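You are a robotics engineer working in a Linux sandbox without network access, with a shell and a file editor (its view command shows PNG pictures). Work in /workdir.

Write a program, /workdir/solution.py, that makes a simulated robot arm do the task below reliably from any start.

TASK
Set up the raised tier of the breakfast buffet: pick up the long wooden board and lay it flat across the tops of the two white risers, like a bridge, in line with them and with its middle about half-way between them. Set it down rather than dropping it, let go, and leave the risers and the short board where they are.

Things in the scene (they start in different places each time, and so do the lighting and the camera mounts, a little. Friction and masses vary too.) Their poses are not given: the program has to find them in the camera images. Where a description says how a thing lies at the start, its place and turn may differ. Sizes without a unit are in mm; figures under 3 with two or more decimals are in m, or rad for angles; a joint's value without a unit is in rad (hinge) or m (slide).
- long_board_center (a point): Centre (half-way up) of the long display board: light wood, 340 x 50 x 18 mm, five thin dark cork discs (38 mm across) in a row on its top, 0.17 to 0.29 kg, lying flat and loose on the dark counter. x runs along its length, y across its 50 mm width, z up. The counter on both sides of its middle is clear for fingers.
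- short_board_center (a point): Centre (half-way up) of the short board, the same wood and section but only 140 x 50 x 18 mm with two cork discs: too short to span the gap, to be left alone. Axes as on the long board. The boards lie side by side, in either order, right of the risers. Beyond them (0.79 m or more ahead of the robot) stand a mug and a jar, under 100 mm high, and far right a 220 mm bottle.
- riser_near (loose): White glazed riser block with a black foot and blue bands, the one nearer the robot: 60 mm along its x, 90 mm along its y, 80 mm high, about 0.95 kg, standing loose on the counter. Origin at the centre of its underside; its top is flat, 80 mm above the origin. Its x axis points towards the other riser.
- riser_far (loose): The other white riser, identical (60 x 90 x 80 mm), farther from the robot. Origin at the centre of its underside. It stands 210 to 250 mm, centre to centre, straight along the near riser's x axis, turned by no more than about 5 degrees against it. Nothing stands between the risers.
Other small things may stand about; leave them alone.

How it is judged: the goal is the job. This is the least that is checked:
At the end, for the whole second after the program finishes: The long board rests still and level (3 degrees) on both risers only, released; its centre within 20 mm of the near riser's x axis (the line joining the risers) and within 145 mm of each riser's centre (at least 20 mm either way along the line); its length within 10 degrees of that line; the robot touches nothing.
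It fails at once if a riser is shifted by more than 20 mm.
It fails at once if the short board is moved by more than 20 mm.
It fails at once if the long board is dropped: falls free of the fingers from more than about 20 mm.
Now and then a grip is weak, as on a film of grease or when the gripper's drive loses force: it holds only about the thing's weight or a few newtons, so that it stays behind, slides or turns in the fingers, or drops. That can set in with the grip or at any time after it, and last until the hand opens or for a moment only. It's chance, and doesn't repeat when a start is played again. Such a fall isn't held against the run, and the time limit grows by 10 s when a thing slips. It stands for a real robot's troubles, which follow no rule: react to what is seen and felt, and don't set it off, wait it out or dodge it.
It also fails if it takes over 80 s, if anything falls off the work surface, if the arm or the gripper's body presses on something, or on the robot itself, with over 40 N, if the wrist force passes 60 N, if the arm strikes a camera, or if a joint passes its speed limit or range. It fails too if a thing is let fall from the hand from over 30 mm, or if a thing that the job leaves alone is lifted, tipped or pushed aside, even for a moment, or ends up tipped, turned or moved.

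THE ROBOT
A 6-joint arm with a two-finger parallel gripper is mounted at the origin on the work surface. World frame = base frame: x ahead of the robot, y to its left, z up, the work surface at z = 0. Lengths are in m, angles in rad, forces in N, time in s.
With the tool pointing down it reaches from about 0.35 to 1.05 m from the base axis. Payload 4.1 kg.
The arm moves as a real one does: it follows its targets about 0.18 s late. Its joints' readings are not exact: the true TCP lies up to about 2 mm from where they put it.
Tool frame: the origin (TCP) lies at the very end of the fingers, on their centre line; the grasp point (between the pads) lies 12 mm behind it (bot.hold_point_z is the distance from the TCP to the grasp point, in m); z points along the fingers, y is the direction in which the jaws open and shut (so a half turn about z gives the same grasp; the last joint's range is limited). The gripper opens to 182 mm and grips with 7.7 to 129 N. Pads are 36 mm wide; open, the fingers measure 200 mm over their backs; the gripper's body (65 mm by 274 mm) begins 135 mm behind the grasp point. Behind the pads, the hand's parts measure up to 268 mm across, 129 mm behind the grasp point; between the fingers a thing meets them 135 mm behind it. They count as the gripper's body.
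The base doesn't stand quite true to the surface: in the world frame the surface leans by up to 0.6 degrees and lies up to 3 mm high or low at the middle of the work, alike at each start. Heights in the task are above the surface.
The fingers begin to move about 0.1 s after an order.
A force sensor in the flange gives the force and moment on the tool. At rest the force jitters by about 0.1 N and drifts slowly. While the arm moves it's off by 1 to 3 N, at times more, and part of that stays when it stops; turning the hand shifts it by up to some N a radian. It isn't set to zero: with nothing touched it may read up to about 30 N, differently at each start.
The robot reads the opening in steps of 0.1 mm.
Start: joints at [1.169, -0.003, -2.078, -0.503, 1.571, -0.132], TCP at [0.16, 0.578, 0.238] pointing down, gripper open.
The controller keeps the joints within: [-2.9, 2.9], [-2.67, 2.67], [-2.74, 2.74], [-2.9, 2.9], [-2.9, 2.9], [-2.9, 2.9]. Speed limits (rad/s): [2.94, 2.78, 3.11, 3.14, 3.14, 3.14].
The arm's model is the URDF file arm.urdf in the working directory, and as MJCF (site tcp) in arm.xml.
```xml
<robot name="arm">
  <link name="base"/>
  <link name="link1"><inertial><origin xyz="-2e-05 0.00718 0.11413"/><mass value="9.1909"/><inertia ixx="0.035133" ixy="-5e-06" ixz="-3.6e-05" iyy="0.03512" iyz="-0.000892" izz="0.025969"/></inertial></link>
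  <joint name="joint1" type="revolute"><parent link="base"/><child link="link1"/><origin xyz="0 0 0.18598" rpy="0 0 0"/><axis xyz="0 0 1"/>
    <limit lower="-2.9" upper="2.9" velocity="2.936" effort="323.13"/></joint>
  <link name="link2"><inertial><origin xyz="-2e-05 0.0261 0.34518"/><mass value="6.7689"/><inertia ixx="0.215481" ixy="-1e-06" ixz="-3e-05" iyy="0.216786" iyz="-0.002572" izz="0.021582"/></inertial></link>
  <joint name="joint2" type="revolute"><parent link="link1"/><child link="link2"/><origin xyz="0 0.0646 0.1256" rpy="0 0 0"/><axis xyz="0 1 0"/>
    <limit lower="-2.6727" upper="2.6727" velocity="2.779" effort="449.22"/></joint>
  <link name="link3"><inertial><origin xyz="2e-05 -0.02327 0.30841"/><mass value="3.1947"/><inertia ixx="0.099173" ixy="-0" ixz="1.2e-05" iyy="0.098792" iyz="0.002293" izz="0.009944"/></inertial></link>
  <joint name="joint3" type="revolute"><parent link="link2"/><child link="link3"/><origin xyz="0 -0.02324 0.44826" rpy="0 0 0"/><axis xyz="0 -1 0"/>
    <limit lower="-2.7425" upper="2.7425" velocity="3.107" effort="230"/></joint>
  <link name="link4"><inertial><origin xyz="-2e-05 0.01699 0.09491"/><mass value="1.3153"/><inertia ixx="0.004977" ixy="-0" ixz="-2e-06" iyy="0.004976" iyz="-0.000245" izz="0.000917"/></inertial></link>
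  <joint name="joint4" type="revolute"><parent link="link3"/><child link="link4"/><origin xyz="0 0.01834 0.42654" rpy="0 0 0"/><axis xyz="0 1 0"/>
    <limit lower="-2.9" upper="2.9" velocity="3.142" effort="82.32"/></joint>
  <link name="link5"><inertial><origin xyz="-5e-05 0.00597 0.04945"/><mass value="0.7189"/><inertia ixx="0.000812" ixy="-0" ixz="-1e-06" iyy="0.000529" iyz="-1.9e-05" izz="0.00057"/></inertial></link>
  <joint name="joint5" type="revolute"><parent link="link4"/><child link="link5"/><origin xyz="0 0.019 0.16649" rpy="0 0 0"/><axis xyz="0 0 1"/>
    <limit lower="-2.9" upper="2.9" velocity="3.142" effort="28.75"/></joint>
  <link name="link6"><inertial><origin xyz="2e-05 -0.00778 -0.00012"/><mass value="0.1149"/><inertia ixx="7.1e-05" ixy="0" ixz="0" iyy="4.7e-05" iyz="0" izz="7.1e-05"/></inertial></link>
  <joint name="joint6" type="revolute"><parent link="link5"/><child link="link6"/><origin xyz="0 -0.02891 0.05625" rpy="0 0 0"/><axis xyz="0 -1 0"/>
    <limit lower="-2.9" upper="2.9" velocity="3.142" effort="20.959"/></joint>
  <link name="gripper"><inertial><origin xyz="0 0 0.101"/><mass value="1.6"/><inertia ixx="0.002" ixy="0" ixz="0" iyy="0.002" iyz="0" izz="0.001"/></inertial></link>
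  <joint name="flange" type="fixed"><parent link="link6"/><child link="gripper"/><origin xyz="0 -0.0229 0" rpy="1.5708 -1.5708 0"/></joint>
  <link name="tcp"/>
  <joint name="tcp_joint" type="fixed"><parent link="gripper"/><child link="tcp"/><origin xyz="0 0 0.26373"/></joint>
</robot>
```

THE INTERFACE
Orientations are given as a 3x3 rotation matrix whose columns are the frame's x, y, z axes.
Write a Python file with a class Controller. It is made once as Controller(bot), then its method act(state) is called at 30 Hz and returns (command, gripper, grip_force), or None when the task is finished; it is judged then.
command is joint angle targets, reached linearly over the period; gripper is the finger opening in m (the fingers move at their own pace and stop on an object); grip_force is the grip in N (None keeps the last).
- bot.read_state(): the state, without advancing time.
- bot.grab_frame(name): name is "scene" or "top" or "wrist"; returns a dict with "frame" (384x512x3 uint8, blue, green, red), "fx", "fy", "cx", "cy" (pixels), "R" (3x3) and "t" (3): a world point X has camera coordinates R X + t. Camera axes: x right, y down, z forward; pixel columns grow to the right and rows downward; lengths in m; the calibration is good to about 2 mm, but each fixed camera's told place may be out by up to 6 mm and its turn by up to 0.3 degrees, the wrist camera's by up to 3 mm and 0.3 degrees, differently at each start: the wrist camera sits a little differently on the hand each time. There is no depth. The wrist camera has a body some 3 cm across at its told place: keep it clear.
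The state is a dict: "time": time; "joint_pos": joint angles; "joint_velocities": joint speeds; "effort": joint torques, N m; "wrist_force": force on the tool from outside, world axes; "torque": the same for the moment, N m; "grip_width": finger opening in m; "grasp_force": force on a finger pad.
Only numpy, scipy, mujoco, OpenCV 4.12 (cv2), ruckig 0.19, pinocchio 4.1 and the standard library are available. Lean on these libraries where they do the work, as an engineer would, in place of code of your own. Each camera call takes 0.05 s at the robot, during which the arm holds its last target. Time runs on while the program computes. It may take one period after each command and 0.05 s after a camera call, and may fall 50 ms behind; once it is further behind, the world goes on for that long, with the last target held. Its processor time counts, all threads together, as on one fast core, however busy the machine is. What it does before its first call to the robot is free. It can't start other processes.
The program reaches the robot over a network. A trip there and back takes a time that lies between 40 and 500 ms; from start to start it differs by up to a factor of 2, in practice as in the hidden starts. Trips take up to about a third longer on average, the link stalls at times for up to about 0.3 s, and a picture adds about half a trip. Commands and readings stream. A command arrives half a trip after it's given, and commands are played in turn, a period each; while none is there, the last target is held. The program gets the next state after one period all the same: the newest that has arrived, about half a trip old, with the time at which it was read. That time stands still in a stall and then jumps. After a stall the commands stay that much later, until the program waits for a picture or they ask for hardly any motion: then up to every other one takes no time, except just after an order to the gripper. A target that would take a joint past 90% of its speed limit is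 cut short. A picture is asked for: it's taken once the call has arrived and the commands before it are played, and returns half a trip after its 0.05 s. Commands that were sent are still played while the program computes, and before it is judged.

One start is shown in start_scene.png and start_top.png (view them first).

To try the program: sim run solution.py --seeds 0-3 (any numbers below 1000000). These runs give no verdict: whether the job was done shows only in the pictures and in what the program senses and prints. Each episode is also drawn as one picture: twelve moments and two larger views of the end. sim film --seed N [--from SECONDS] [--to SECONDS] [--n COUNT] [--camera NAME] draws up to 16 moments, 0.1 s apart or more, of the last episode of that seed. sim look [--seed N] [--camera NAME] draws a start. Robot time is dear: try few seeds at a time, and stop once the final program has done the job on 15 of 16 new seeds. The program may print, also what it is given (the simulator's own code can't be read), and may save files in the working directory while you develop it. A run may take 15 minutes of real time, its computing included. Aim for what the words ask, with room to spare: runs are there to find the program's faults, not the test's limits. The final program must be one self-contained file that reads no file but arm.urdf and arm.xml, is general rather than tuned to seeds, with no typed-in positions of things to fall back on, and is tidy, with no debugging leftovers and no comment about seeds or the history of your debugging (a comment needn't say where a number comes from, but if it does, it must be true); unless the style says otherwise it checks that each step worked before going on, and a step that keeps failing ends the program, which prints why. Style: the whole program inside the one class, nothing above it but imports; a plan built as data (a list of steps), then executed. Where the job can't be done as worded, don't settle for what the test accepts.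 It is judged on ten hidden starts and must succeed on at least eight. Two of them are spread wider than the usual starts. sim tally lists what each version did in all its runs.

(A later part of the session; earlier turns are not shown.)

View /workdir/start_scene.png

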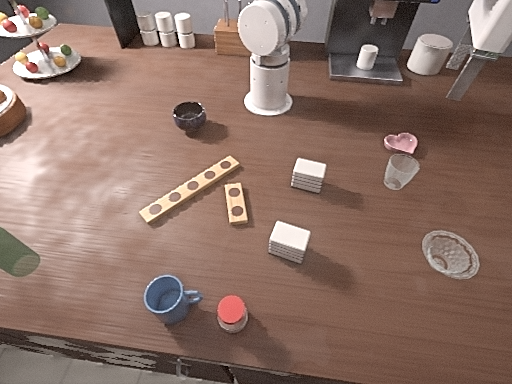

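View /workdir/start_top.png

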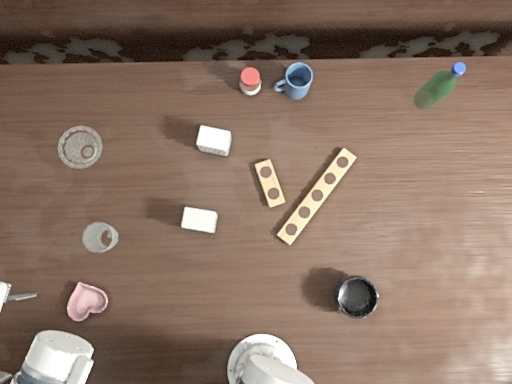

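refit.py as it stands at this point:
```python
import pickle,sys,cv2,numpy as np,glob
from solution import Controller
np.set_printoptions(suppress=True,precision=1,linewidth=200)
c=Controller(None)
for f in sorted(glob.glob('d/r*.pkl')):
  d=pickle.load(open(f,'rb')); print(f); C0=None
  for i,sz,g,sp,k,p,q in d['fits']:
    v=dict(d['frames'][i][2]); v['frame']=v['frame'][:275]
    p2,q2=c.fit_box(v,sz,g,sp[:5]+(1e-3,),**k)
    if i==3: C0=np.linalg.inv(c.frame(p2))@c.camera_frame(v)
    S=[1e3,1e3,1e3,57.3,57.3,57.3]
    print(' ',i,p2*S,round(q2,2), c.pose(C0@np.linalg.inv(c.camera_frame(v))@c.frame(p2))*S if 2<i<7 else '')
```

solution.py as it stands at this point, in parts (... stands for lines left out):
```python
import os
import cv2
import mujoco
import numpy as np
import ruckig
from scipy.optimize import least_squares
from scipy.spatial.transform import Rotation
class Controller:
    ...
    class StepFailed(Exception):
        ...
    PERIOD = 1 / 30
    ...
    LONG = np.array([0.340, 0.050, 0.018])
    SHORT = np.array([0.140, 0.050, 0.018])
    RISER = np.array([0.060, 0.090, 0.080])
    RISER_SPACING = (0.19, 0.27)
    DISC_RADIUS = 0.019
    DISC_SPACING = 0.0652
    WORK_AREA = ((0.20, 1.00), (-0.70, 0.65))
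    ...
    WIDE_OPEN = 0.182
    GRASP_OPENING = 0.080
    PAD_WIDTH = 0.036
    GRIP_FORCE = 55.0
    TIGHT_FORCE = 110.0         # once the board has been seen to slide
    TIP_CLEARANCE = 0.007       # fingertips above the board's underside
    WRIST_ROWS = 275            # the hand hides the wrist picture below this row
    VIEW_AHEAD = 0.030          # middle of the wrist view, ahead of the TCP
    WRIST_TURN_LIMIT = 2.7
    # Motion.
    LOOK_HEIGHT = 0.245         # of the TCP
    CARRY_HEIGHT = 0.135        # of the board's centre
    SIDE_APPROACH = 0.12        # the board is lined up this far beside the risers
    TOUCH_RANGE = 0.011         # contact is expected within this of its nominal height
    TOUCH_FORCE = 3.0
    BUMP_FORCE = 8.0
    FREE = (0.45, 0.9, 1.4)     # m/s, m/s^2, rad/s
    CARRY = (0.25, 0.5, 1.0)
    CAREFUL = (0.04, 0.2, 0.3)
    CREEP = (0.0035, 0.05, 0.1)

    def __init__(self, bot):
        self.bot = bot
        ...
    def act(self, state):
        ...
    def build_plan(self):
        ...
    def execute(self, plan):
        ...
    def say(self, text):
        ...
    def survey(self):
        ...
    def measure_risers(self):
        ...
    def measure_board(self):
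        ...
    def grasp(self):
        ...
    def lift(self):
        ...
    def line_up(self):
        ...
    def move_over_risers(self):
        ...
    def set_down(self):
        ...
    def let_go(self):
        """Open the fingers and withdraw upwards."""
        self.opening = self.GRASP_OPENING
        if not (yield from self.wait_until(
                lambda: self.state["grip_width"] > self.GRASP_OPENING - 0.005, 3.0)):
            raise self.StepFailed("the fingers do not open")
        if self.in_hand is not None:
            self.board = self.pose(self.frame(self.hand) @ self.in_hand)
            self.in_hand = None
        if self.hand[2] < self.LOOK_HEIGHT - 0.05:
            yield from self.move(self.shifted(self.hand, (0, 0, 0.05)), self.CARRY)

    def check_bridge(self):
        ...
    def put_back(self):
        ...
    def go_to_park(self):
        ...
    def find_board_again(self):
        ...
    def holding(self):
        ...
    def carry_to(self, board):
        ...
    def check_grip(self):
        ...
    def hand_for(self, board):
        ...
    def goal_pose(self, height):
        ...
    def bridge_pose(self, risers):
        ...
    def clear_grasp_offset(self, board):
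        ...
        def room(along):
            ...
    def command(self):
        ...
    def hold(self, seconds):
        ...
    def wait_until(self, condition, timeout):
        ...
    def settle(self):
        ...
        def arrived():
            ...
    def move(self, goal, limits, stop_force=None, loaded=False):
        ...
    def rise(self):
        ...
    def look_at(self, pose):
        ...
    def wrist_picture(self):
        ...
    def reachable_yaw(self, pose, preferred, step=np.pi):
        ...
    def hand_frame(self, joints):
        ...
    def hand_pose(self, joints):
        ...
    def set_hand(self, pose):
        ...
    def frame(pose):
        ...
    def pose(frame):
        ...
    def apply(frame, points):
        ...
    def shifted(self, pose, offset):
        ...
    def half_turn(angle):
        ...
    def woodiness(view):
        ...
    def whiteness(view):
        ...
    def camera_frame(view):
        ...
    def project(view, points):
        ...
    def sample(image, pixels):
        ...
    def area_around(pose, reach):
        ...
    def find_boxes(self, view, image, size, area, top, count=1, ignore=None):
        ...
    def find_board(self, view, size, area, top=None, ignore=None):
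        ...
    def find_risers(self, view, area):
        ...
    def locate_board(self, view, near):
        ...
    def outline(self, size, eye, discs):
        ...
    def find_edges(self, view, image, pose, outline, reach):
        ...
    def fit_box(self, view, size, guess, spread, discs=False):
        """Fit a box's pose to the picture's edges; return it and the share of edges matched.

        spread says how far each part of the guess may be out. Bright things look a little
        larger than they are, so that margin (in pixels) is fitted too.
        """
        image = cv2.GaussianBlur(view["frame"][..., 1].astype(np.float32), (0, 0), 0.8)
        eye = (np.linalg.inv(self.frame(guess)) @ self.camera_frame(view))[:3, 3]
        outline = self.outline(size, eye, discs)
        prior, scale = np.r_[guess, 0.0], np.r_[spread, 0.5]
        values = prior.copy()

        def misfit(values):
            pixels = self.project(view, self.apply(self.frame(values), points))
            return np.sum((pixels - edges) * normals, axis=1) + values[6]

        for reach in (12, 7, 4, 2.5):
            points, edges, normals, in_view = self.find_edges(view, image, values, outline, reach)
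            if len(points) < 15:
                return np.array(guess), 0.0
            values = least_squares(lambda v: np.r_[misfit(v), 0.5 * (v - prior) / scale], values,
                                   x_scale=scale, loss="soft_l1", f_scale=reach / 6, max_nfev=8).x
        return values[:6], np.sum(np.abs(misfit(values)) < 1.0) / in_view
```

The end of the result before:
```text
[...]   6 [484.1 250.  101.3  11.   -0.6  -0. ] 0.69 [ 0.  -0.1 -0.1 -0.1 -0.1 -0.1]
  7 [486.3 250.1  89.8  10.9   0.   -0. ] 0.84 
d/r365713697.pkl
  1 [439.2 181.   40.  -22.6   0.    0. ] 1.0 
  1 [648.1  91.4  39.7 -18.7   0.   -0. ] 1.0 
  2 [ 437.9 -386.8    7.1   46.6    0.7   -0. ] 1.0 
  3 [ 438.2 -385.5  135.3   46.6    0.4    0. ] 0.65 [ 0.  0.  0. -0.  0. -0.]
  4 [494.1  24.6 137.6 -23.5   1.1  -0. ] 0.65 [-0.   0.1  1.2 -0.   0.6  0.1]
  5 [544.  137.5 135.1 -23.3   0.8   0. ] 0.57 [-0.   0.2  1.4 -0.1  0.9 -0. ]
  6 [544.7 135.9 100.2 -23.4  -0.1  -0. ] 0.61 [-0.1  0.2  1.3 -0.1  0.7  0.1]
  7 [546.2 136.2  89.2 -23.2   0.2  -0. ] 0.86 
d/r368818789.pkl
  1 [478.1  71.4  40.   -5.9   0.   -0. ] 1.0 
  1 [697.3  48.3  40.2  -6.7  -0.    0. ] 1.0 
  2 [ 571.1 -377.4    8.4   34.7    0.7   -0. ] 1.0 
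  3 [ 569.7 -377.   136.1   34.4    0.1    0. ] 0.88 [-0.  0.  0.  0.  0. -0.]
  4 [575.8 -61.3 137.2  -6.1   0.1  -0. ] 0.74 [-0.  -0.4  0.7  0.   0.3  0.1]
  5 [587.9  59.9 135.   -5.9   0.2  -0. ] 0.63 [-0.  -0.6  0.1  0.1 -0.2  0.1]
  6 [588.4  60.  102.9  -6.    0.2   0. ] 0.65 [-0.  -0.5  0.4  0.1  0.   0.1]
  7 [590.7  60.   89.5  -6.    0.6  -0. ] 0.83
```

```bash
cd /workdir; sed -i 's/np.abs(misfit(values)) < 1.0/np.abs(misfit(values)) < 1.5/' solution.py; python3 refit.py | awk '{for(i=1;i<=NF;i++) if($i~/\]$/){printf "%s ",$(i+1);break}}'; echo; cat solution.py dev_tail.py > dev.py; sim run dev.py --seeds 10-15
```

```text
1.0 1.0 1.0 0.89 0.89 0.75 0.76 0.83 1.0 1.0 1.0 0.87 0.86 0.74 0.8 0.91 1.0 1.0 1.0 0.88 0.88 0.77 0.83 0.91 1.0 1.0 1.0 0.72 0.76 0.71 0.73 0.91 1.0 1.0 1.0 0.97 0.87 0.74 0.75 0.88 
seed 10: ran (29.98 s, 0.71 s of it while the program computed)
  peaks (forces smoothed over 0.04 s; joint_speed as a share of its limit): {'wrist_N': 4.9, 'joint_speed': 0.4}
  printed:
    id 396955464
     fit t=3.5 [365.1 225.2  39.9   9.7  -0.   -0. ] q=1.00 
     fit t=3.5 [600.4 263.9  39.8   6.2   0.   -0. ] q=1.00 
     fit t=6.0 [ 504.7 -181.     6.    27.    -0.    -0. ] q=1.00 
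     fit t=15.6 [ 503.4 -179.4  135.6   26.8    1.5    0.1] q=0.83 [ 0.   1.8  1.1 -0.1  1.4 -0. ]
     fit t=18.4 [502.2 126.5 134.9   9.3  -0.3   0.2] q=0.88 [-0.   1.7  1.  -0.1  1.1 -0. ]
     fit t=20.4 [483.7 244.2 135.7   9.1   0.4  -0. ] q=0.76 [-0.   1.9  1.2 -0.2  1.5 -0. ]
     fit t=22.1 [483.8 244.7 100.5   9.3  -0.3  -0. ] q=0.81 [-0.   1.8  1.1 -0.2  1.3 -0. ]
     fit t=28.4 [483.6 244.8  87.3   9.5   0.5  -0. ] q=0.89 
    [ 28.4 s] board off by 0.8 mm along, 0.0 mm across, -1.6 mm up; skew 0.1 deg, slope 0.5 deg
    [ 28.4 s] done: the board bridges the risers
seed 11: ran (32.28 s, 0.79 s of it while the program computed)
  peaks (forces smoothed over 0.04 s; joint_speed as a share of its limit): {'wrist_N': 6.27, 'joint_speed': 0.38}
  printed:
    id 396954166
     fit t=3.7 [324.8 324.6  39.8   4.6  -0.   -0. ] q=1.00 
     fit t=3.7 [543.6 342.2  39.7   6.1   0.    0. ] q=1.00 
     fit t=6.5 [ 425.5 -176.8    6.3  -67.4    0.    -0. ] q=1.00 
     fit t=16.4 [ 423.2 -177.7  135.6  -67.5    1.2   -0.1] q=0.83 [ 0.5 -1.6  2.3  0.   1.  -0. ]
     fit t=19.7 [443.7 212.7 133.5   4.4   0.1  -0.1] q=0.82 [ 0.6 -1.6  1.8 -0.1  0.9 -0. ]
     fit t=21.9 [434.8 332.8 134.8   4.5   0.   -0. ] q=0.75 [ 0.6 -1.6  1.9 -0.1  1.  -0. ]
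     fit t=23.7 [434.3 333.6  99.2   4.6   0.   -0. ] q=0.79 [ 0.6 -1.6  2.  -0.1  0.9 -0. ]
     fit t=30.6 [434.7 332.2  87.2   4.5   0.5  -0. ] q=0.90 
    [ 30.6 s] board off by 0.4 mm along, -1.2 mm across, -1.5 mm up; skew -0.1 deg, slope 0.5 deg
    [ 30.6 s] done: the board bridges the risers
seed 12: ran (31.4 s, 0.73 s of it while the program computed)
  peaks (forces smoothed over 0.04 s; joint_speed as a share of its limit): {'wrist_N': 14.15, 'joint_speed': 0.46}
  printed:
    id 396945579
     fit t=4.0 [478.1  71.4  40.   -5.9   0.   -0. ] q=1.00 
     fit t=4.0 [697.4  48.3  40.1  -6.6   0.    0. ] q=1.00 
     fit t=6.7 [ 571.1 -377.3    8.4   34.7    0.6   -0. ] q=1.00 
     fit t=16.4 [ 570.3 -376.4  134.5   34.6    0.4    0.1] q=0.93 [-0.3  0.8  2.3 -0.  -0.3 -0. ]
     fit t=19.3 [576.  -61.1 136.4  -6.    0.2  -0. ] q=0.85 [-0.4  0.3  3.1  0.1 -0.  -0. ]
     fit t=21.4 [588.4  59.2 134.5  -6.   -0.2   0. ] q=0.76 [-0.4  0.2  2.6  0.1 -0.2 -0. ]
     fit t=23.0 [588.8  60.2 100.5  -6.   -0.2   0. ] q=0.73 [-0.4  0.3  2.6  0.1 -0.3 -0. ]
     fit t=29.8 [589.7  58.6  89.6  -6.2   0.6  -0. ] q=0.89 
    [ 29.8 s] board off by 2.1 mm along, -1.0 mm across, 0.5 mm up; skew -0.2 deg, slope 0.6 deg
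    [ 29.8 s] done: the board bridges the risers
seed 13: ran (32.05 s, 0.82 s of it while the program computed)
  peaks (forces smoothed over 0.04 s; joint_speed as a share of its limit): {'wrist_N': 21.35, 'joint_speed': 0.42}
  printed:
    id 396981480
     fit t=3.8 [318.4 274.3  39.9 -12.4  -0.    0. ] q=1.00 
     fit t=3.8 [540.3 225.1  40.1 -11.9   0.    0. ] q=1.00 
     fit t=6.7 [ 531.1 -253.1    8.6   12.1   -0.1   -0. ] q=1.00 
     fit t=16.2 [ 529.7 -255.1  134.6   12.1   -0.5    0. ] q=0.88 [-1.  -1.7  3.9  0.1 -0.6 -0. ]
     fit t=19.5 [404.4 130.3 135.2 -12.7   0.2  -0.2] q=0.88 [-1.  -1.9  4.  -0.  -0.3 -0. ]
     fit t=21.7 [429.  248.8 133.5 -12.5   0.   -0.1] q=0.75 [-1.  -2.2  3.5  0.1 -0.4 -0. ]
     fit t=23.4 [429.5 249.9  99.5 -12.6   0.4  -0.1] q=0.79 [-1.  -2.   3.8 -0.  -0.1 -0. ]
     fit t=30.4 [432.  249.3  90.  -12.7   0.   -0. ] q=0.91 
    [ 30.4 s] board off by 2.7 mm along, 0.2 mm across, 1.0 mm up; skew -0.2 deg, slope 0.0 deg
    [ 30.4 s] done: the board bridges the risers
seed 14: ran (33.33 s, 0.79 s of it while the program computed)
  peaks (forces smoothed over 0.04 s; joint_speed as a share of its limit): {'wrist_N': 16.57, 'joint_speed': 0.29}
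  printed:
    id 400802931
     fit t=3.8 [355.3 337.9  39.9  -3.4  -0.    0. ] q=1.00 
     fit t=3.8 [594.  323.   39.8  -6.3   0.   -0. ] q=1.00 
     fit t=6.8 [ 646.3 -224.6    7.4   -6.8    0.4   -0. ] q=1.00 
     fit t=16.3 [ 644.5 -225.2  133.4   -6.7    0.5    0.1] q=0.81 [-1.5 -1.3  0.2  0.1 -0.  -0. ]
     fit t=20.0 [468.1 209.5 136.4  -3.6  -0.3  -0.1] q=0.83 [-1.5 -1.3  0.2  0.1 -0.2 -0. ]
     fit t=22.2 [475.4 330.1 135.7  -3.7   0.2   0. ] q=0.76 [-1.4 -1.3  0.4  0.1  0.  -0. ]
     fit t=24.1 [475.1 331.2 100.3  -3.6   0.1   0.1] q=0.75 [-1.5 -1.3  0.4  0.1  0.  -0. ]
     fit t=31.6 [476.9 331.7  89.4  -3.7   0.5  -0. ] q=0.91 
    [ 31.6 s] board off by 2.1 mm along, 1.5 mm across, 0.6 mm up; skew -0.1 deg, slope 0.5 deg
    [ 31.6 s] done: the board bridges the risers
seed 15: ran (32.71 s, 0.7 s of it while the program computed)
  peaks (forces smoothed over 0.04 s; joint_speed as a share of its limit): {'wrist_N': 4.98, 'joint_speed': 0.7}
  printed:
    id 400964136
     fit t=4.1 [378.8 248.6  40.  -23.2  -0.    0. ] q=1.00 
     fit t=4.1 [605.9 148.4  39.9 -24.6  -0.   -0. ] q=1.00 
     fit t=6.8 [474.5 -94.5   9.1  41.1   0.4   0. ] q=0.99 
     fit t=17.2 [472.2 -91.2 134.6  41.    0.2   0.2] q=0.99 [-0.4  2.5  3.  -0.1 -0.2 -0. ]
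     fit t=20.1 [445.9  85.9 136.9 -24.1   0.3  -0.1] q=0.84 [-0.3  2.   3.6 -0.1  0.3 -0. ]
     fit t=22.4 [493.  198.3 135.5 -24.    0.3   0.1] q=0.77 [-0.3  2.   3.6 -0.2  0.6 -0. ]
     fit t=24.3 [493.9 198.4 100.8 -23.9  -0.    0.1] q=0.77 [-0.3  2.   3.5 -0.2  0.6 -0. ]
     fit t=30.9 [493.1 198.9  90.3 -23.8   0.7  -0. ] q=0.91 
    [ 30.9 s] board off by 0.5 mm along, 0.7 mm across, 1.4 mm up; skew 0.0 deg, slope 0.7 deg
    [ 30.9 s] done: the board bridges the risers
seed 10 drawn, picture: /workdir/pics/film_19_10.png
seed 11 drawn, picture: /workdir/pics/film_19_11.png
seed 12 drawn, picture: /workdir/pics/film_19_12.png
seed 13 drawn, picture: /workdir/pics/film_19_13.png
seed 14 drawn, picture: /workdir/pics/film_19_14.png
seed 15 drawn, picture: /workdir/pics/film_19_15.png
6 run
```

```bash
cd /workdir; for i in 396955464 396954166 400964136 396981480; do python3 - $i <<'E'
import pickle,sys,numpy as np
np.set_printoptions(suppress=True,precision=2,linewidth=200)
d=pickle.load(open(f'd/r{sys.argv[1]}.pkl','rb'));L=d['log']
print(np.abs([l[0]['joint_velocities'] for l in L]).max(0), 'grasp z',min(l[2][2] for l in L))
t0=d['frames'][6][1]+.7
for st,h,m,o,f in [l for l in L if t0<l[0]['time']<t0+4.3][::5]:
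    print('%.2f cmd z %.1f z %.1f'%(st['time'],h[2]*1e3,m[2]*1e3),st['wrist_force'],st['torque'],'w %.1f'%(st['grip_width']*1e3),o)
E
done
```

```text
[0.95 0.59 0.34 0.79 0.04 1.25] grasp z 0.006543487547990945
22.23 cmd z 98.3 z 98.8 [ 3.65 13.46  5.09] [-0.5   0.3  -0.15] w 49.7 0.0
22.39 cmd z 97.7 z 98.8 [ 3.52 13.35  5.16] [-0.5   0.3  -0.15] w 49.7 0.0
22.56 cmd z 97.1 z 98.9 [ 3.68 13.36  5.2 ] [-0.5   0.31 -0.14] w 49.7 0.0
22.73 cmd z 96.6 z 98.6 [ 3.43 13.57  5.21] [-0.49  0.29 -0.16] w 49.7 0.0
22.89 cmd z 96.0 z 97.6 [ 3.09 13.61  5.23] [-0.5   0.3  -0.17] w 49.7 0.0
23.06 cmd z 95.4 z 97.1 [ 3.23 13.49  5.48] [-0.51  0.28 -0.18] w 49.7 0.0
23.23 cmd z 94.8 z 96.6 [ 3.33 13.7   5.16] [-0.49  0.29 -0.17] w 49.7 0.0
23.39 cmd z 94.2 z 96.0 [ 3.   13.48  5.01] [-0.5   0.27 -0.16] w 49.7 0.0
23.56 cmd z 93.6 z 95.4 [ 3.38 13.57  5.25] [-0.49  0.3  -0.16] w 49.7 0.0
23.73 cmd z 93.1 z 94.8 [ 3.82 13.62  4.66] [-0.49  0.29 -0.14] w 49.7 0.0
23.89 cmd z 92.5 z 94.3 [ 3.7  13.56  5.07] [-0.5   0.29 -0.14] w 49.7 0.0
24.06 cmd z 91.9 z 93.7 [ 3.29 13.34  5.1 ] [-0.49  0.3  -0.15] w 49.7 0.0
24.23 cmd z 91.3 z 93.1 [ 3.63 13.56  5.  ] [-0.49  0.29 -0.14] w 49.7 0.0
24.39 cmd z 90.7 z 92.5 [ 3.66 13.37  5.43] [-0.5   0.31 -0.15] w 49.7 0.0
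24.56 cmd z 90.1 z 91.9 [ 3.62 13.59  5.33] [-0.51  0.3  -0.15] w 49.7 0.0
24.73 cmd z 89.6 z 91.4 [ 3.43 13.62  6.38] [-0.54  0.44 -0.15] w 49.7 0.0
24.89 cmd z 89.1 z 90.9 [ 2.71 13.38  8.36] [-0.63  0.9  -0.11] w 49.7 0.0
25.06 cmd z 90.7 z 90.3 [ 2.43 12.8  10.74] [-0.73  1.34 -0.08] w 49.7 0.0
25.23 cmd z 90.9 z 89.8 [ 2.39 13.22 12.09] [-0.67  1.51 -0.12] w 49.7 0.08
25.39 cmd z 90.9 z 89.5 [ 4.02 13.36 12.09] [-0.58  1.19 -0.13] w 49.7 0.08
25.56 cmd z 90.9 z 89.5 [ 3.67 12.09 11.98] [-0.95  1.18  0.03] w 49.7 0.08
25.73 cmd z 90.9 z 89.4 [ 2.99 13.59  7.18] [-0.5   0.27 -0.17] w 70.7 0.08
25.89 cmd z 93.2 z 89.5 [ 3.65 13.81  7.5 ] [-0.49  0.26 -0.16] w 79.7 0.08
26.06 cmd z 106.7 z 90.3 [ 3.48 13.97  7.49] [-0.5   0.26 -0.16] w 80.0 0.08
26.23 cmd z 126.4 z 90.4 [ 3.65 13.85  7.04] [-0.48  0.25 -0.15] w 80.0 0.08
26.39 cmd z 139.0 z 91.8 [ 4.18 13.46  6.54] [-0.48  0.24 -0.13] w 80.0 0.08
[1.1  0.77 0.33 0.93 0.09 0.65] grasp z 0.006633869507840728
23.73 cmd z 97.8 z 97.9 [-7.18  5.17 -7.03] [-0.03  0.08  0.08] w 49.7 0.0
23.90 cmd z 97.5 z 97.9 [-7.21  4.91 -6.84] [-0.03  0.07  0.09] w 49.7 0.0
24.07 cmd z 96.9 z 97.9 [-7.1   5.04 -6.96] [-0.03  0.08  0.09] w 49.7 0.0
24.23 cmd z 96.3 z 97.9 [-7.06  4.96 -7.09] [-0.04  0.08  0.08] w 49.7 0.0
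24.40 cmd z 95.7 z 97.9 [-7.24  5.18 -6.87] [-0.04  0.08  0.08] w 49.7 0.0
24.57 cmd z 95.2 z 98.0 [-6.87  4.92 -6.77] [-0.03  0.07  0.06] w 49.7 0.0
24.73 cmd z 94.6 z 96.9 [-7.82  4.54 -7.09] [-0.03  0.07  0.07] w 49.7 0.0
24.90 cmd z 94.0 z 96.1 [-7.2   4.45 -7.49] [-0.03  0.07  0.08] w 49.7 0.0
25.07 cmd z 93.4 z 95.6 [-6.61  4.47 -7.38] [-0.04  0.08  0.07] w 49.7 0.0
25.23 cmd z 92.8 z 95.0 [-6.71  4.13 -7.  ] [-0.03  0.07  0.07] w 49.7 0.0
25.40 cmd z 92.2 z 94.5 [-7.2   3.66 -6.92] [-0.04  0.08  0.07] w 49.7 0.0
25.57 cmd z 91.7 z 93.9 [-7.21  3.95 -6.72] [-0.02  0.07  0.07] w 49.7 0.0
25.73 cmd z 91.1 z 93.3 [-7.11  4.44 -5.79] [-0.03  0.06  0.07] w 49.7 0.0
25.90 cmd z 90.5 z 92.7 [-6.92  4.3  -6.11] [-0.02  0.07  0.07] w 49.7 0.0
26.07 cmd z 89.9 z 92.1 [-7.68  5.03 -5.98] [0.09 0.15 0.08] w 49.7 0.0
26.23 cmd z 89.3 z 91.5 [-7.79  4.2  -6.4 ] [-0.04  0.06  0.08] w 49.7 0.0
26.40 cmd z 88.7 z 90.9 [-7.59  4.23 -6.44] [-0.02  0.07  0.07] w 49.7 0.0
26.57 cmd z 88.2 z 90.3 [-7.42  4.48 -6.86] [-0.04  0.07  0.07] w 49.7 0.0
26.73 cmd z 87.6 z 89.8 [-7.52  4.2  -4.42] [-0.15  0.51  0.14] w 49.7 0.0
26.90 cmd z 89.0 z 89.4 [-7.97  3.44 -1.81] [-0.3   0.98  0.21] w 49.7 0.0
27.07 cmd z 89.8 z 88.9 [-8.34  2.98  0.93] [-0.47  1.46  0.3 ] w 49.7 0.08
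27.23 cmd z 89.8 z 88.4 [-7.35  2.42  1.62] [-0.55  1.38  0.3 ] w 49.7 0.08
27.40 cmd z 89.8 z 88.1 [-6.76  2.84  1.87] [-0.53  1.12  0.32] w 49.7 0.08
27.57 cmd z 89.8 z 88.1 [-6.72  2.52  1.85] [-0.52  1.13  0.32] w 49.7 0.08
27.73 cmd z 89.8 z 88.1 [-6.71  4.31 -4.16] [-0.03  0.05  0.07] w 73.5 0.08
27.90 cmd z 92.1 z 88.0 [-6.71  4.51 -4.09] [-0.03  0.06  0.07] w 79.8 0.08
[0.84 0.7  0.33 0.87 0.04 2.2 ] grasp z 0.006753961878604886
24.32 cmd z 96.3 z 96.5 [-0.92 -3.45  1.07] [ 0.13 -0.09 -0.09] w 49.7 0.0
24.48 cmd z 96.0 z 96.5 [-0.95 -3.4   1.29] [ 0.14 -0.1  -0.09] w 49.7 0.0
24.65 cmd z 95.4 z 96.5 [-1.2  -3.54  0.91] [ 0.13 -0.1  -0.1 ] w 49.7 0.0
24.82 cmd z 94.9 z 96.5 [-0.9  -3.49  1.06] [ 0.13 -0.09 -0.09] w 49.7 0.0
24.98 cmd z 94.3 z 96.5 [-1.07 -3.48  1.06] [ 0.12 -0.09 -0.1 ] w 49.7 0.0
25.15 cmd z 93.7 z 96.2 [-0.99 -3.64  1.16] [ 0.13 -0.09 -0.09] w 49.7 0.0
25.32 cmd z 93.1 z 95.4 [-0.89 -3.34  1.  ] [ 0.12 -0.09 -0.09] w 49.7 0.0
25.48 cmd z 92.5 z 94.9 [-0.72 -3.74  1.16] [ 0.13 -0.09 -0.11] w 49.7 0.0
25.65 cmd z 91.9 z 94.3 [-1.02 -3.86  1.04] [ 0.14 -0.09 -0.11] w 49.7 0.0
25.82 cmd z 91.4 z 93.8 [-1.09 -3.74  1.2 ] [ 0.14 -0.11 -0.09] w 49.7 0.0
25.98 cmd z 90.8 z 93.2 [-1.1  -3.53  1.38] [ 0.13 -0.11 -0.1 ] w 49.7 0.0
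26.15 cmd z 90.2 z 92.5 [-0.94 -3.3   1.29] [ 0.13 -0.09 -0.09] w 49.7 0.0
26.32 cmd z 89.6 z 92.0 [-0.72 -3.29  1.48] [ 0.12 -0.08 -0.09] w 49.7 0.0
26.48 cmd z 89.0 z 91.4 [-0.92 -3.67  1.32] [ 0.13 -0.1  -0.1 ] w 49.7 0.0
26.65 cmd z 88.4 z 90.9 [-1.15 -3.8   1.59] [ 0.14 -0.11 -0.11] w 49.7 0.0
26.82 cmd z 87.9 z 90.3 [-0.27 -3.78  2.33] [ 0.14 -0.03 -0.09] w 49.7 0.0
26.98 cmd z 87.4 z 89.8 [-0.77 -3.96  4.13] [ 0.24  0.39 -0.03] w 49.7 0.0
27.15 cmd z 89.4 z 89.3 [-1.53 -4.67  6.55] [0.28 0.74 0.03] w 49.7 0.0
27.32 cmd z 89.8 z 88.7 [-1.25 -4.87  8.24] [ 0.37  0.74 -0.11] w 49.7 0.08
27.48 cmd z 89.8 z 88.2 [-0.4  -3.95  7.9 ] [ 0.44  0.46 -0.12] w 49.7 0.08
27.65 cmd z 89.8 z 87.8 [-0.04 -3.34  9.13] [ 0.56  0.49 -0.13] w 49.7 0.08
27.82 cmd z 89.8 z 87.8 [ 0.04 -3.49  8.93] [ 0.56  0.47 -0.12] w 49.7 0.08
27.98 cmd z 89.8 z 87.4 [-1.14 -3.51  3.96] [ 0.13 -0.13 -0.1 ] w 69.0 0.08
28.15 cmd z 91.0 z 88.5 [-0.9  -3.53  3.63] [ 0.14 -0.1  -0.09] w 79.7 0.08
28.32 cmd z 102.0 z 89.0 [-0.81 -3.83  3.42] [ 0.14 -0.1  -0.11] w 80.0 0.08
28.48 cmd z 121.6 z 89.0 [-0.77 -4.1   3.22] [ 0.14 -0.11 -0.11] w 80.0 0.08
[0.99 0.57 0.36 0.74 0.03 1.33] grasp z 0.006479312012934502
23.48 cmd z 96.5 z 96.7 [ 0.59 18.62  2.38] [ 0.05  0.13 -0.54] w 49.7 0.0
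23.65 cmd z 96.1 z 96.7 [ 0.55 18.33  2.18] [ 0.05  0.13 -0.54] w 49.7 0.0
23.82 cmd z 95.5 z 96.6 [ 0.6  18.32  2.42] [ 0.05  0.13 -0.54] w 49.7 0.0
23.98 cmd z 94.9 z 96.6 [ 0.53 18.38  2.31] [ 0.05  0.13 -0.54] w 49.7 0.0
24.15 cmd z 94.3 z 96.5 [ 0.25 18.41  1.66] [ 0.04  0.14 -0.53] w 49.7 0.0
24.32 cmd z 93.8 z 96.1 [ 0.74 18.11  2.53] [ 0.05  0.13 -0.53] w 49.7 0.0
24.48 cmd z 93.2 z 95.2 [ 0.65 17.68  2.5 ] [ 0.04  0.13 -0.53] w 49.7 0.0
24.65 cmd z 92.6 z 94.7 [ 1.   18.2   2.33] [ 0.05  0.13 -0.53] w 49.7 0.0
24.82 cmd z 92.0 z 94.1 [ 0.25 18.11  2.14] [ 0.05  0.11 -0.54] w 49.7 0.0
24.98 cmd z 91.4 z 93.5 [ 0.51 18.51  1.98] [ 0.05  0.12 -0.54] w 49.7 0.0
25.15 cmd z 90.8 z 92.9 [ 0.39 18.2   2.38] [ 0.05  0.14 -0.54] w 49.7 0.0
25.32 cmd z 90.3 z 92.3 [ 0.69 18.24  2.74] [ 0.06  0.14 -0.54] w 49.7 0.0
25.48 cmd z 89.7 z 91.8 [ 0.81 18.11  2.74] [ 0.05  0.13 -0.54] w 49.7 0.0
25.65 cmd z 89.1 z 91.1 [ 1.17 17.87  2.76] [ 0.06  0.14 -0.53] w 49.7 0.0
25.82 cmd z 88.5 z 90.6 [ 0.92 18.04  2.8 ] [ 0.06  0.14 -0.53] w 49.7 0.0
25.98 cmd z 87.9 z 90.0 [ 0.79 18.77  2.67] [ 0.06  0.14 -0.54] w 49.7 0.0
26.15 cmd z 87.3 z 89.4 [ 0.82 18.59  2.46] [ 0.05  0.13 -0.55] w 49.7 0.0
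26.32 cmd z 86.8 z 88.8 [ 0.53 18.41  2.65] [ 0.05  0.14 -0.53] w 49.7 0.0
26.48 cmd z 86.2 z 88.3 [ 0.36 18.84  3.71] [ 0.03  0.09 -0.56] w 49.7 0.0
26.65 cmd z 85.7 z 87.9 [-0.3  17.95  5.44] [-0.02  0.   -0.56] w 49.7 0.0
26.82 cmd z 87.6 z 87.8 [-2.3  17.38 12.64] [-0.11  0.51 -0.54] w 49.7 0.0
26.98 cmd z 87.9 z 87.7 [-3.67 17.46 18.26] [-0.13  1.03 -0.53] w 49.7 0.08
27.15 cmd z 87.9 z 87.7 [-5.19 17.23 24.87] [-0.42  1.75 -0.57] w 49.7 0.08
27.32 cmd z 87.9 z 87.7 [-5.41 17.01 25.67] [-0.45  1.8  -0.57] w 49.7 0.08
27.48 cmd z 87.9 z 87.5 [ 0.08 19.41  3.92] [ 0.11  0.25 -0.55] w 53.8 0.08
27.65 cmd z 88.1 z 86.6 [ 1.1  18.57  5.12] [ 0.06  0.16 -0.55] w 78.4 0.08
```

```bash
cd /workdir; sed -i 's/FREE = (0.45, 0.9, 1.4) /FREE = (0.40, 0.9, 1.0) /' solution.py; cat > drop_tail.py <<'E'

_B2=Controller
class Controller(_B2):
    n=None
    def line_up(s):
        if s.n is None: s.n=0
        yield from super().line_up()
    def act(s,st):
        r=super().act(st)
        if s.n is not None and r is not None:
            s.n+=1
            if 35<s.n<44: r=(r[0],0.058,r[2])
        return r
E
cat solution.py dev_tail.py drop_tail.py > dev2.py; sim run dev2.py --seeds 16
```

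```text
seed 16: ran (50.55 s, 0.8 s of it while the program computed)
  peaks (forces smoothed over 0.04 s; joint_speed as a share of its limit): {'wrist_N': 27.46, 'joint_speed': 0.57}
  printed:
    id 409653768
     fit t=3.5 [329.9 263.4  39.9  19.6  -0.    0. ] q=1.00 
     fit t=3.5 [555.1 341.8  40.   20.9  -0.    0. ] q=1.00 
     fit t=6.7 [ 588.9 -280.5    8.1  -71.3   -0.1   -0. ] q=1.00 
     fit t=16.6 [ 586.6 -279.1  134.3  108.5   -0.2    0.1] q=0.84 [ 0.   1.3  1.1 -0.2 -0.1 -0. ]
    [ 19.2 s] line_up failed: the board slipped out of the fingers
     fit t=23.9 [537.6 -79.7  25.3  59.9  -4.8   0. ] q=1.00 
     fit t=25.8 [538.8 -79.5  25.1  60.   -4.8   0. ] q=1.00 
     fit t=35.3 [537.7 -78.2 134.8  59.7  -4.8   0.2] q=0.88 [38.9  0.5  2.4 -0.2  0.  -0. ]
     fit t=38.1 [483.7 188.  136.2  19.3  -0.2  -0. ] q=0.89 [38.9 -0.1  2.1  0.  -0.1 -0. ]
     fit t=40.3 [443.6 301.9 135.8  19.1   0.6  -0. ] q=0.74 [38.9 -0.3  2.  -0.   0.5 -0. ]
     fit t=42.1 [444.6 303.2 102.4  19.   -0.6  -0. ] q=0.76 [38.9  0.   2.4 -0.2  0.1 -0. ]
     fit t=48.9 [444.9 303.8  90.5  19.1   0.4  -0. ] q=0.90 
    [ 48.9 s] board off by 2.6 mm along, 0.3 mm across, 1.5 mm up; skew -0.0 deg, slope 0.4 deg
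    [ 48.9 s] done: the board bridges the risers
seed 16 drawn, picture: /workdir/pics/film_20_16.png
1 run
```

View /workdir/pics/film_20_16.png

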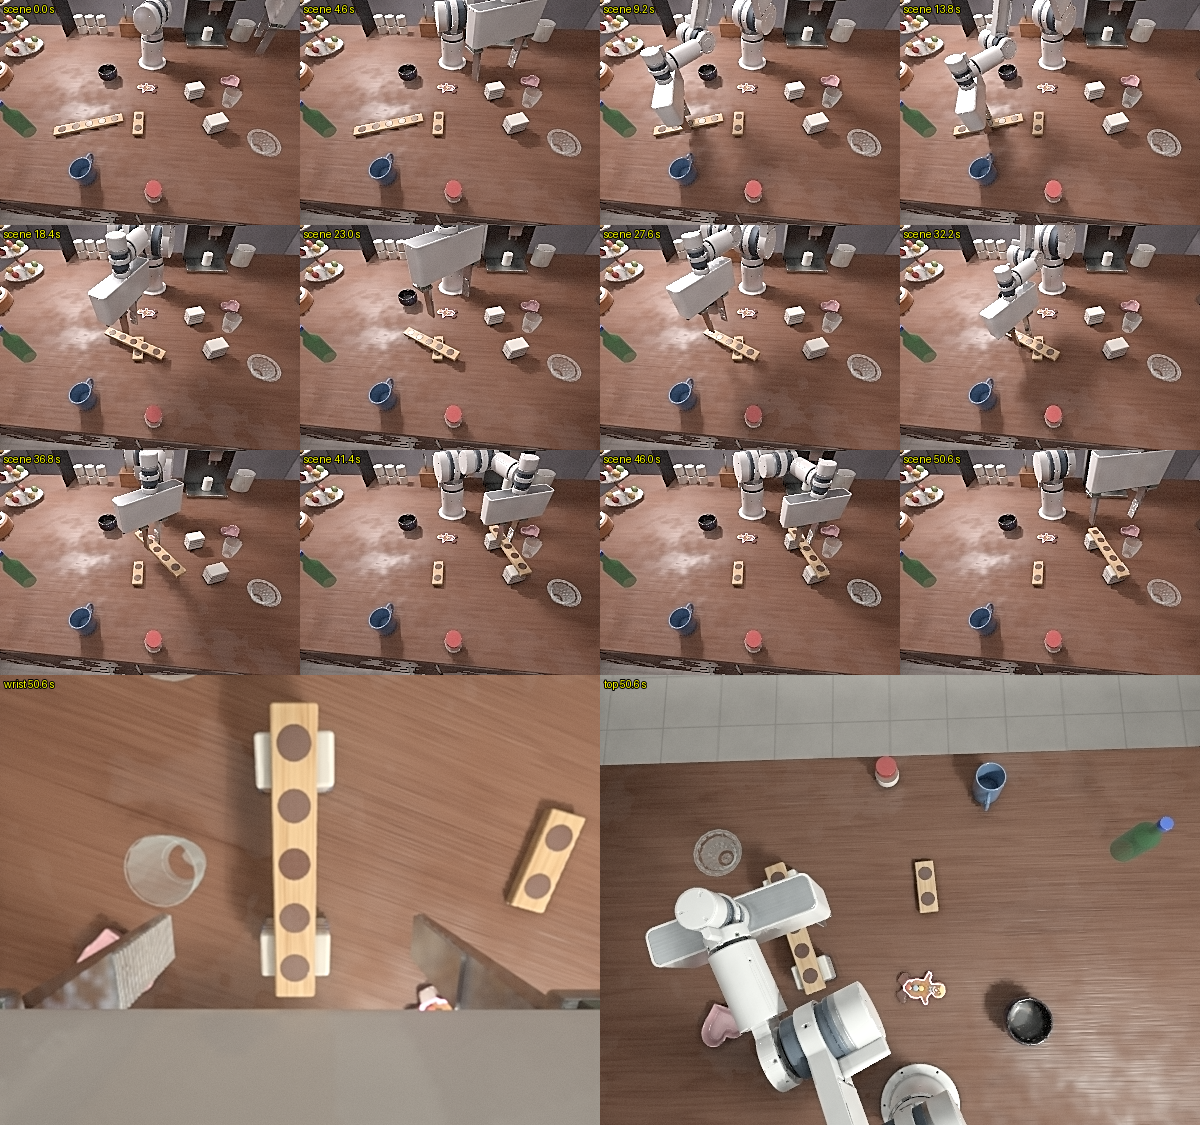

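```bash
cd /workdir; sed -i 's/self.shifted(self.hand, (0, 0, 0.05)), self.CARRY/self.shifted(self.hand, (0, 0, 0.08)), self.CARRY/; s/if self.hand\[2\] < self.LOOK_HEIGHT - 0.05:/if self.hand[2] < self.LOOK_HEIGHT - 0.08:/' solution.py; sed -i 's/line_up/move_over_risers/g; s/35<s.n<44/s.k<s.n<s.k+9/; s/if s.n is None: s.n=0/if s.n is None: s.n=0; s.k=11+s.id%7; print("k",s.k)/' drop_tail.py; cat solution.py dev_tail.py drop_tail.py > dev2.py; sim run dev2.py --seeds 17-20
```

```text
seed 17: ran (52.94 s, 0.99 s of it while the program computed)
  peaks (forces smoothed over 0.04 s; joint_speed as a share of its limit): {'wrist_N': 7.84, 'joint_speed': 0.51}
  printed:
    id 420200788
     fit t=4.6 [398.3 247.3  40.1 -25.4  -0.    0. ] q=1.00 
     fit t=4.6 [622.9 136.8  39.7 -25.2   0.   -0. ] q=1.00 
     fit t=7.7 [ 571.1 -163.9    9.    46.3    0.1    0. ] q=1.00 
     fit t=17.3 [ 570.7 -164.   133.4   46.2   -0.2    0.2] q=0.79 [-0.7 -0.9  1.8 -0.1 -0.3 -0. ]
     fit t=20.4 [459.8  82.6 137.2 -26.1  -0.1  -0.1] q=0.83 [-0.7 -0.8  2.5  0.  -0.1 -0. ]
    k 11
    [ 22.7 s] move_over_risers failed: the board slipped out of the fingers
     fit t=26.4 [467.9 119.4  38.7 -29.3   8.    0. ] q=0.68 
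     fit t=26.4 [465.5 112.9  10.4 -27.2  -0.3   0. ] q=1.00 
     fit t=28.6 [466.4 112.4  10.  -27.3  -0.2  -0. ] q=1.00 
     fit t=38.9 [465.4 111.6 134.1 -27.1  -0.1  -0.1] q=0.87 [ 0.  -0.8  2.6  0.1  0.  -0. ]
     fit t=40.4 [470.7 109.7 135.9 -26.3   0.    0.1] q=0.87 [-0.  -0.7  2.8  0.1  0.1 -0. ]
     fit t=42.6 [511.2 192.3 136.6 -26.3   1.    0.1] q=0.72 [ 0.1 -0.6  3.9  0.   1.1 -0. ]
     fit t=44.5 [512.  192.3 100.6 -26.3  -0.4   0.1] q=0.81 [-0.  -0.5  3.5 -0.1  0.7 -0. ]
     fit t=51.2 [511.5 191.8  90.9 -26.3  -0.   -0. ] q=0.89 
    [ 51.2 s] board off by 0.9 mm along, 0.2 mm across, 2.0 mm up; skew -0.1 deg, slope -0.0 deg
    [ 51.2 s] done: the board bridges the risers
seed 18: ran (45.08 s, 0.93 s of it while the program computed)
  peaks (forces smoothed over 0.04 s; joint_speed as a share of its limit): {'wrist_N': 14.65, 'joint_speed': 0.58}
  printed:
    id 420194103
     fit t=3.4 [342.4 241.4  39.9  28.8  -0.    0. ] q=1.00 
     fit t=3.4 [558.9 359.1  40.1  30.4  -0.    0. ] q=1.00 
     fit t=6.3 [ 528.2 -258.9    9.   -68.1    0.     0. ] q=1.00 
     fit t=14.5 [ 527.  -257.5  133.3  111.6   -0.6    0.1] q=0.79 [-0.1  1.1  1.9 -0.3 -0.4 -0. ]
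     fit t=17.8 [509.5 192.7 136.2  28.8  -0.3   0.1] q=0.85 [-0.1 -0.9  2.4  0.  -0.6 -0. ]
    k 11
    [ 19.0 s] move_over_risers failed: the board slipped out of the fingers
     fit t=22.3 [495.3 226.9  10.4  27.3   0.2   0. ] q=1.00 
     fit t=23.9 [495.7 227.2  10.7  27.3   0.1  -0. ] q=1.00 
     fit t=32.2 [494.9 225.6 134.2  27.2  -0.1   0. ] q=0.86 [-0.6 -0.7  2.7 -0.  -0.4 -0. ]
     fit t=33.4 [495.3 225.7 137.5  28.6  -0.5  -0. ] q=0.82 [-0.6 -0.8  2.3 -0.  -0.5 -0. ]
     fit t=35.3 [451.  299.2 135.   28.5  -0.1  -0.1] q=0.75 [-0.6 -0.9  2.2  0.  -0.7 -0. ]
     fit t=36.8 [451.3 300.5 101.4  28.4   0.5  -0. ] q=0.79 [-0.6 -0.7  3.1 -0.1 -0.2 -0. ]
     fit t=43.5 [453.1 300.4  90.9  28.4   0.2  -0. ] q=0.91 
    [ 43.5 s] board off by 2.2 mm along, -1.1 mm across, 1.8 mm up; skew -0.1 deg, slope 0.2 deg
    [ 43.5 s] done: the board bridges the risers
seed 19: ran (56.11 s, 1.05 s of it while the program computed)
  peaks (forces smoothed over 0.04 s; joint_speed as a share of its limit): {'wrist_N': 22.38, 'joint_speed': 0.54}
  printed:
    id 420194685
     fit t=4.2 [334.  332.7  40.1   7.8  -0.    0. ] q=1.00 
     fit t=4.2 [565.4 363.2  40.1   7.1   0.   -0. ] q=1.00 
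     fit t=7.8 [ 406.9 -357.7    6.8   86.2    0.2   -0. ] q=1.00 
     fit t=17.6 [ 404.7 -356.8  133.6   86.2   -0.2    0.1] q=0.99 [-0.7  1.5 -0.   0.  -0.2 -0. ]
     fit t=21.8 [465.6 227.  135.8   7.4  -0.1  -0.2] q=0.89 [-0.7  1.   0.5  0.  -0.4 -0. ]
    k 12
    [ 24.1 s] move_over_risers failed: the board slipped out of the fingers
     fit t=27.9 [464.  251.7  12.4   9.    2.    0. ] q=0.82 
     fit t=30.1 [465.4 250.7   8.5   9.6  -0.3   0. ] q=1.00 
     fit t=40.5 [463.3 250.6 133.8   9.5  -0.4   0. ] q=0.89 [-1.5  0.9  1.8  0.  -0.3 -0. ]
     fit t=42.1 [463.1 250.  135.4   7.5   0.1  -0.2] q=0.90 [-1.5  0.9  1.9 -0.  -0.2 -0. ]
     fit t=44.4 [450.3 347.7 135.6   7.4   0.3   0. ] q=0.74 [-1.4  0.9  2.1 -0.1  0.2 -0. ]
     fit t=46.3 [450.  348.8 100.7   7.5   0.1   0.1] q=0.78 [-1.4  0.9  2.1 -0.   0.2 -0. ]
     fit t=54.3 [452.5 349.3  88.8   7.5   0.1  -0. ] q=0.91 
    [ 54.3 s] board off by 3.0 mm along, 1.0 mm across, -0.3 mm up; skew -0.0 deg, slope 0.1 deg
    [ 54.3 s] done: the board bridges the risers
seed 20: ran (51.26 s, 0.99 s of it while the program computed)
  peaks (forces smoothed over 0.04 s; joint_speed as a share of its limit): {'wrist_N': 14.25, 'joint_speed': 0.5}
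  printed:
    id 420194573
     fit t=4.1 [449.3 171.   40.1  -5.5  -0.   -0. ] q=1.00 
     fit t=4.1 [660.6 150.   39.9  -2.7   0.   -0. ] q=1.00 
     fit t=7.2 [ 538.7 -271.3    7.9   79.     0.2   -0. ] q=1.00 
     fit t=16.6 [ 538.3 -269.6  134.7   79.     0.3    0.1] q=0.89 [ 0.   0.1  2.   0.1  0.1 -0. ]
     fit t=19.9 [544.9  38.  137.5  -5.8   0.   -0.2] q=0.82 [-0.1 -0.8  2.2  0.1  0.4 -0. ]
    k 12
    [ 22.1 s] move_over_risers failed: the board slipped out of the fingers
     fit t=25.6 [569.  101.4 143.6   0.5 -20.4  -0. ] q=0.51 
     fit t=25.6 [537.9  74.1   9.3  -4.3   0.1   0. ] q=1.00 
     fit t=27.7 [538.4  73.8   8.8  -4.3   0.2  -0. ] q=1.00 
     fit t=37.0 [538.1  72.6 135.1  -4.3   0.8  -0. ] q=0.83 [ 0.  -0.7  3.4  0.1  0.5 -0. ]
     fit t=38.5 [546.6  72.3 135.4  -5.6   0.1   0. ] q=0.82 [ 0.  -0.7  3.7  0.1  0.6 -0. ]
     fit t=40.6 [556.2 159.6 134.9  -5.7  -0.5  -0. ] q=0.75 [-0.  -0.8  3.   0.1  0.3 -0. ]
     fit t=42.4 [556.3 159.7 100.7  -5.8   0.   -0.1] q=0.77 [ 0.  -0.7  3.2  0.1  0.4 -0. ]
     fit t=49.5 [556.5 160.8  89.9  -5.8   0.2  -0. ] q=0.91 
    [ 49.5 s] board off by 1.5 mm along, 0.4 mm across, 0.9 mm up; skew -0.1 deg, slope 0.2 deg
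    [ 49.5 s] done: the board bridges the risers
seed 17 drawn, picture: /workdir/pics/film_24_17.png
seed 18 drawn, picture: /workdir/pics/film_24_18.png
seed 19 drawn, picture: /workdir/pics/film_24_19.png
seed 20 drawn, picture: /workdir/pics/film_24_20.png
4 run
```

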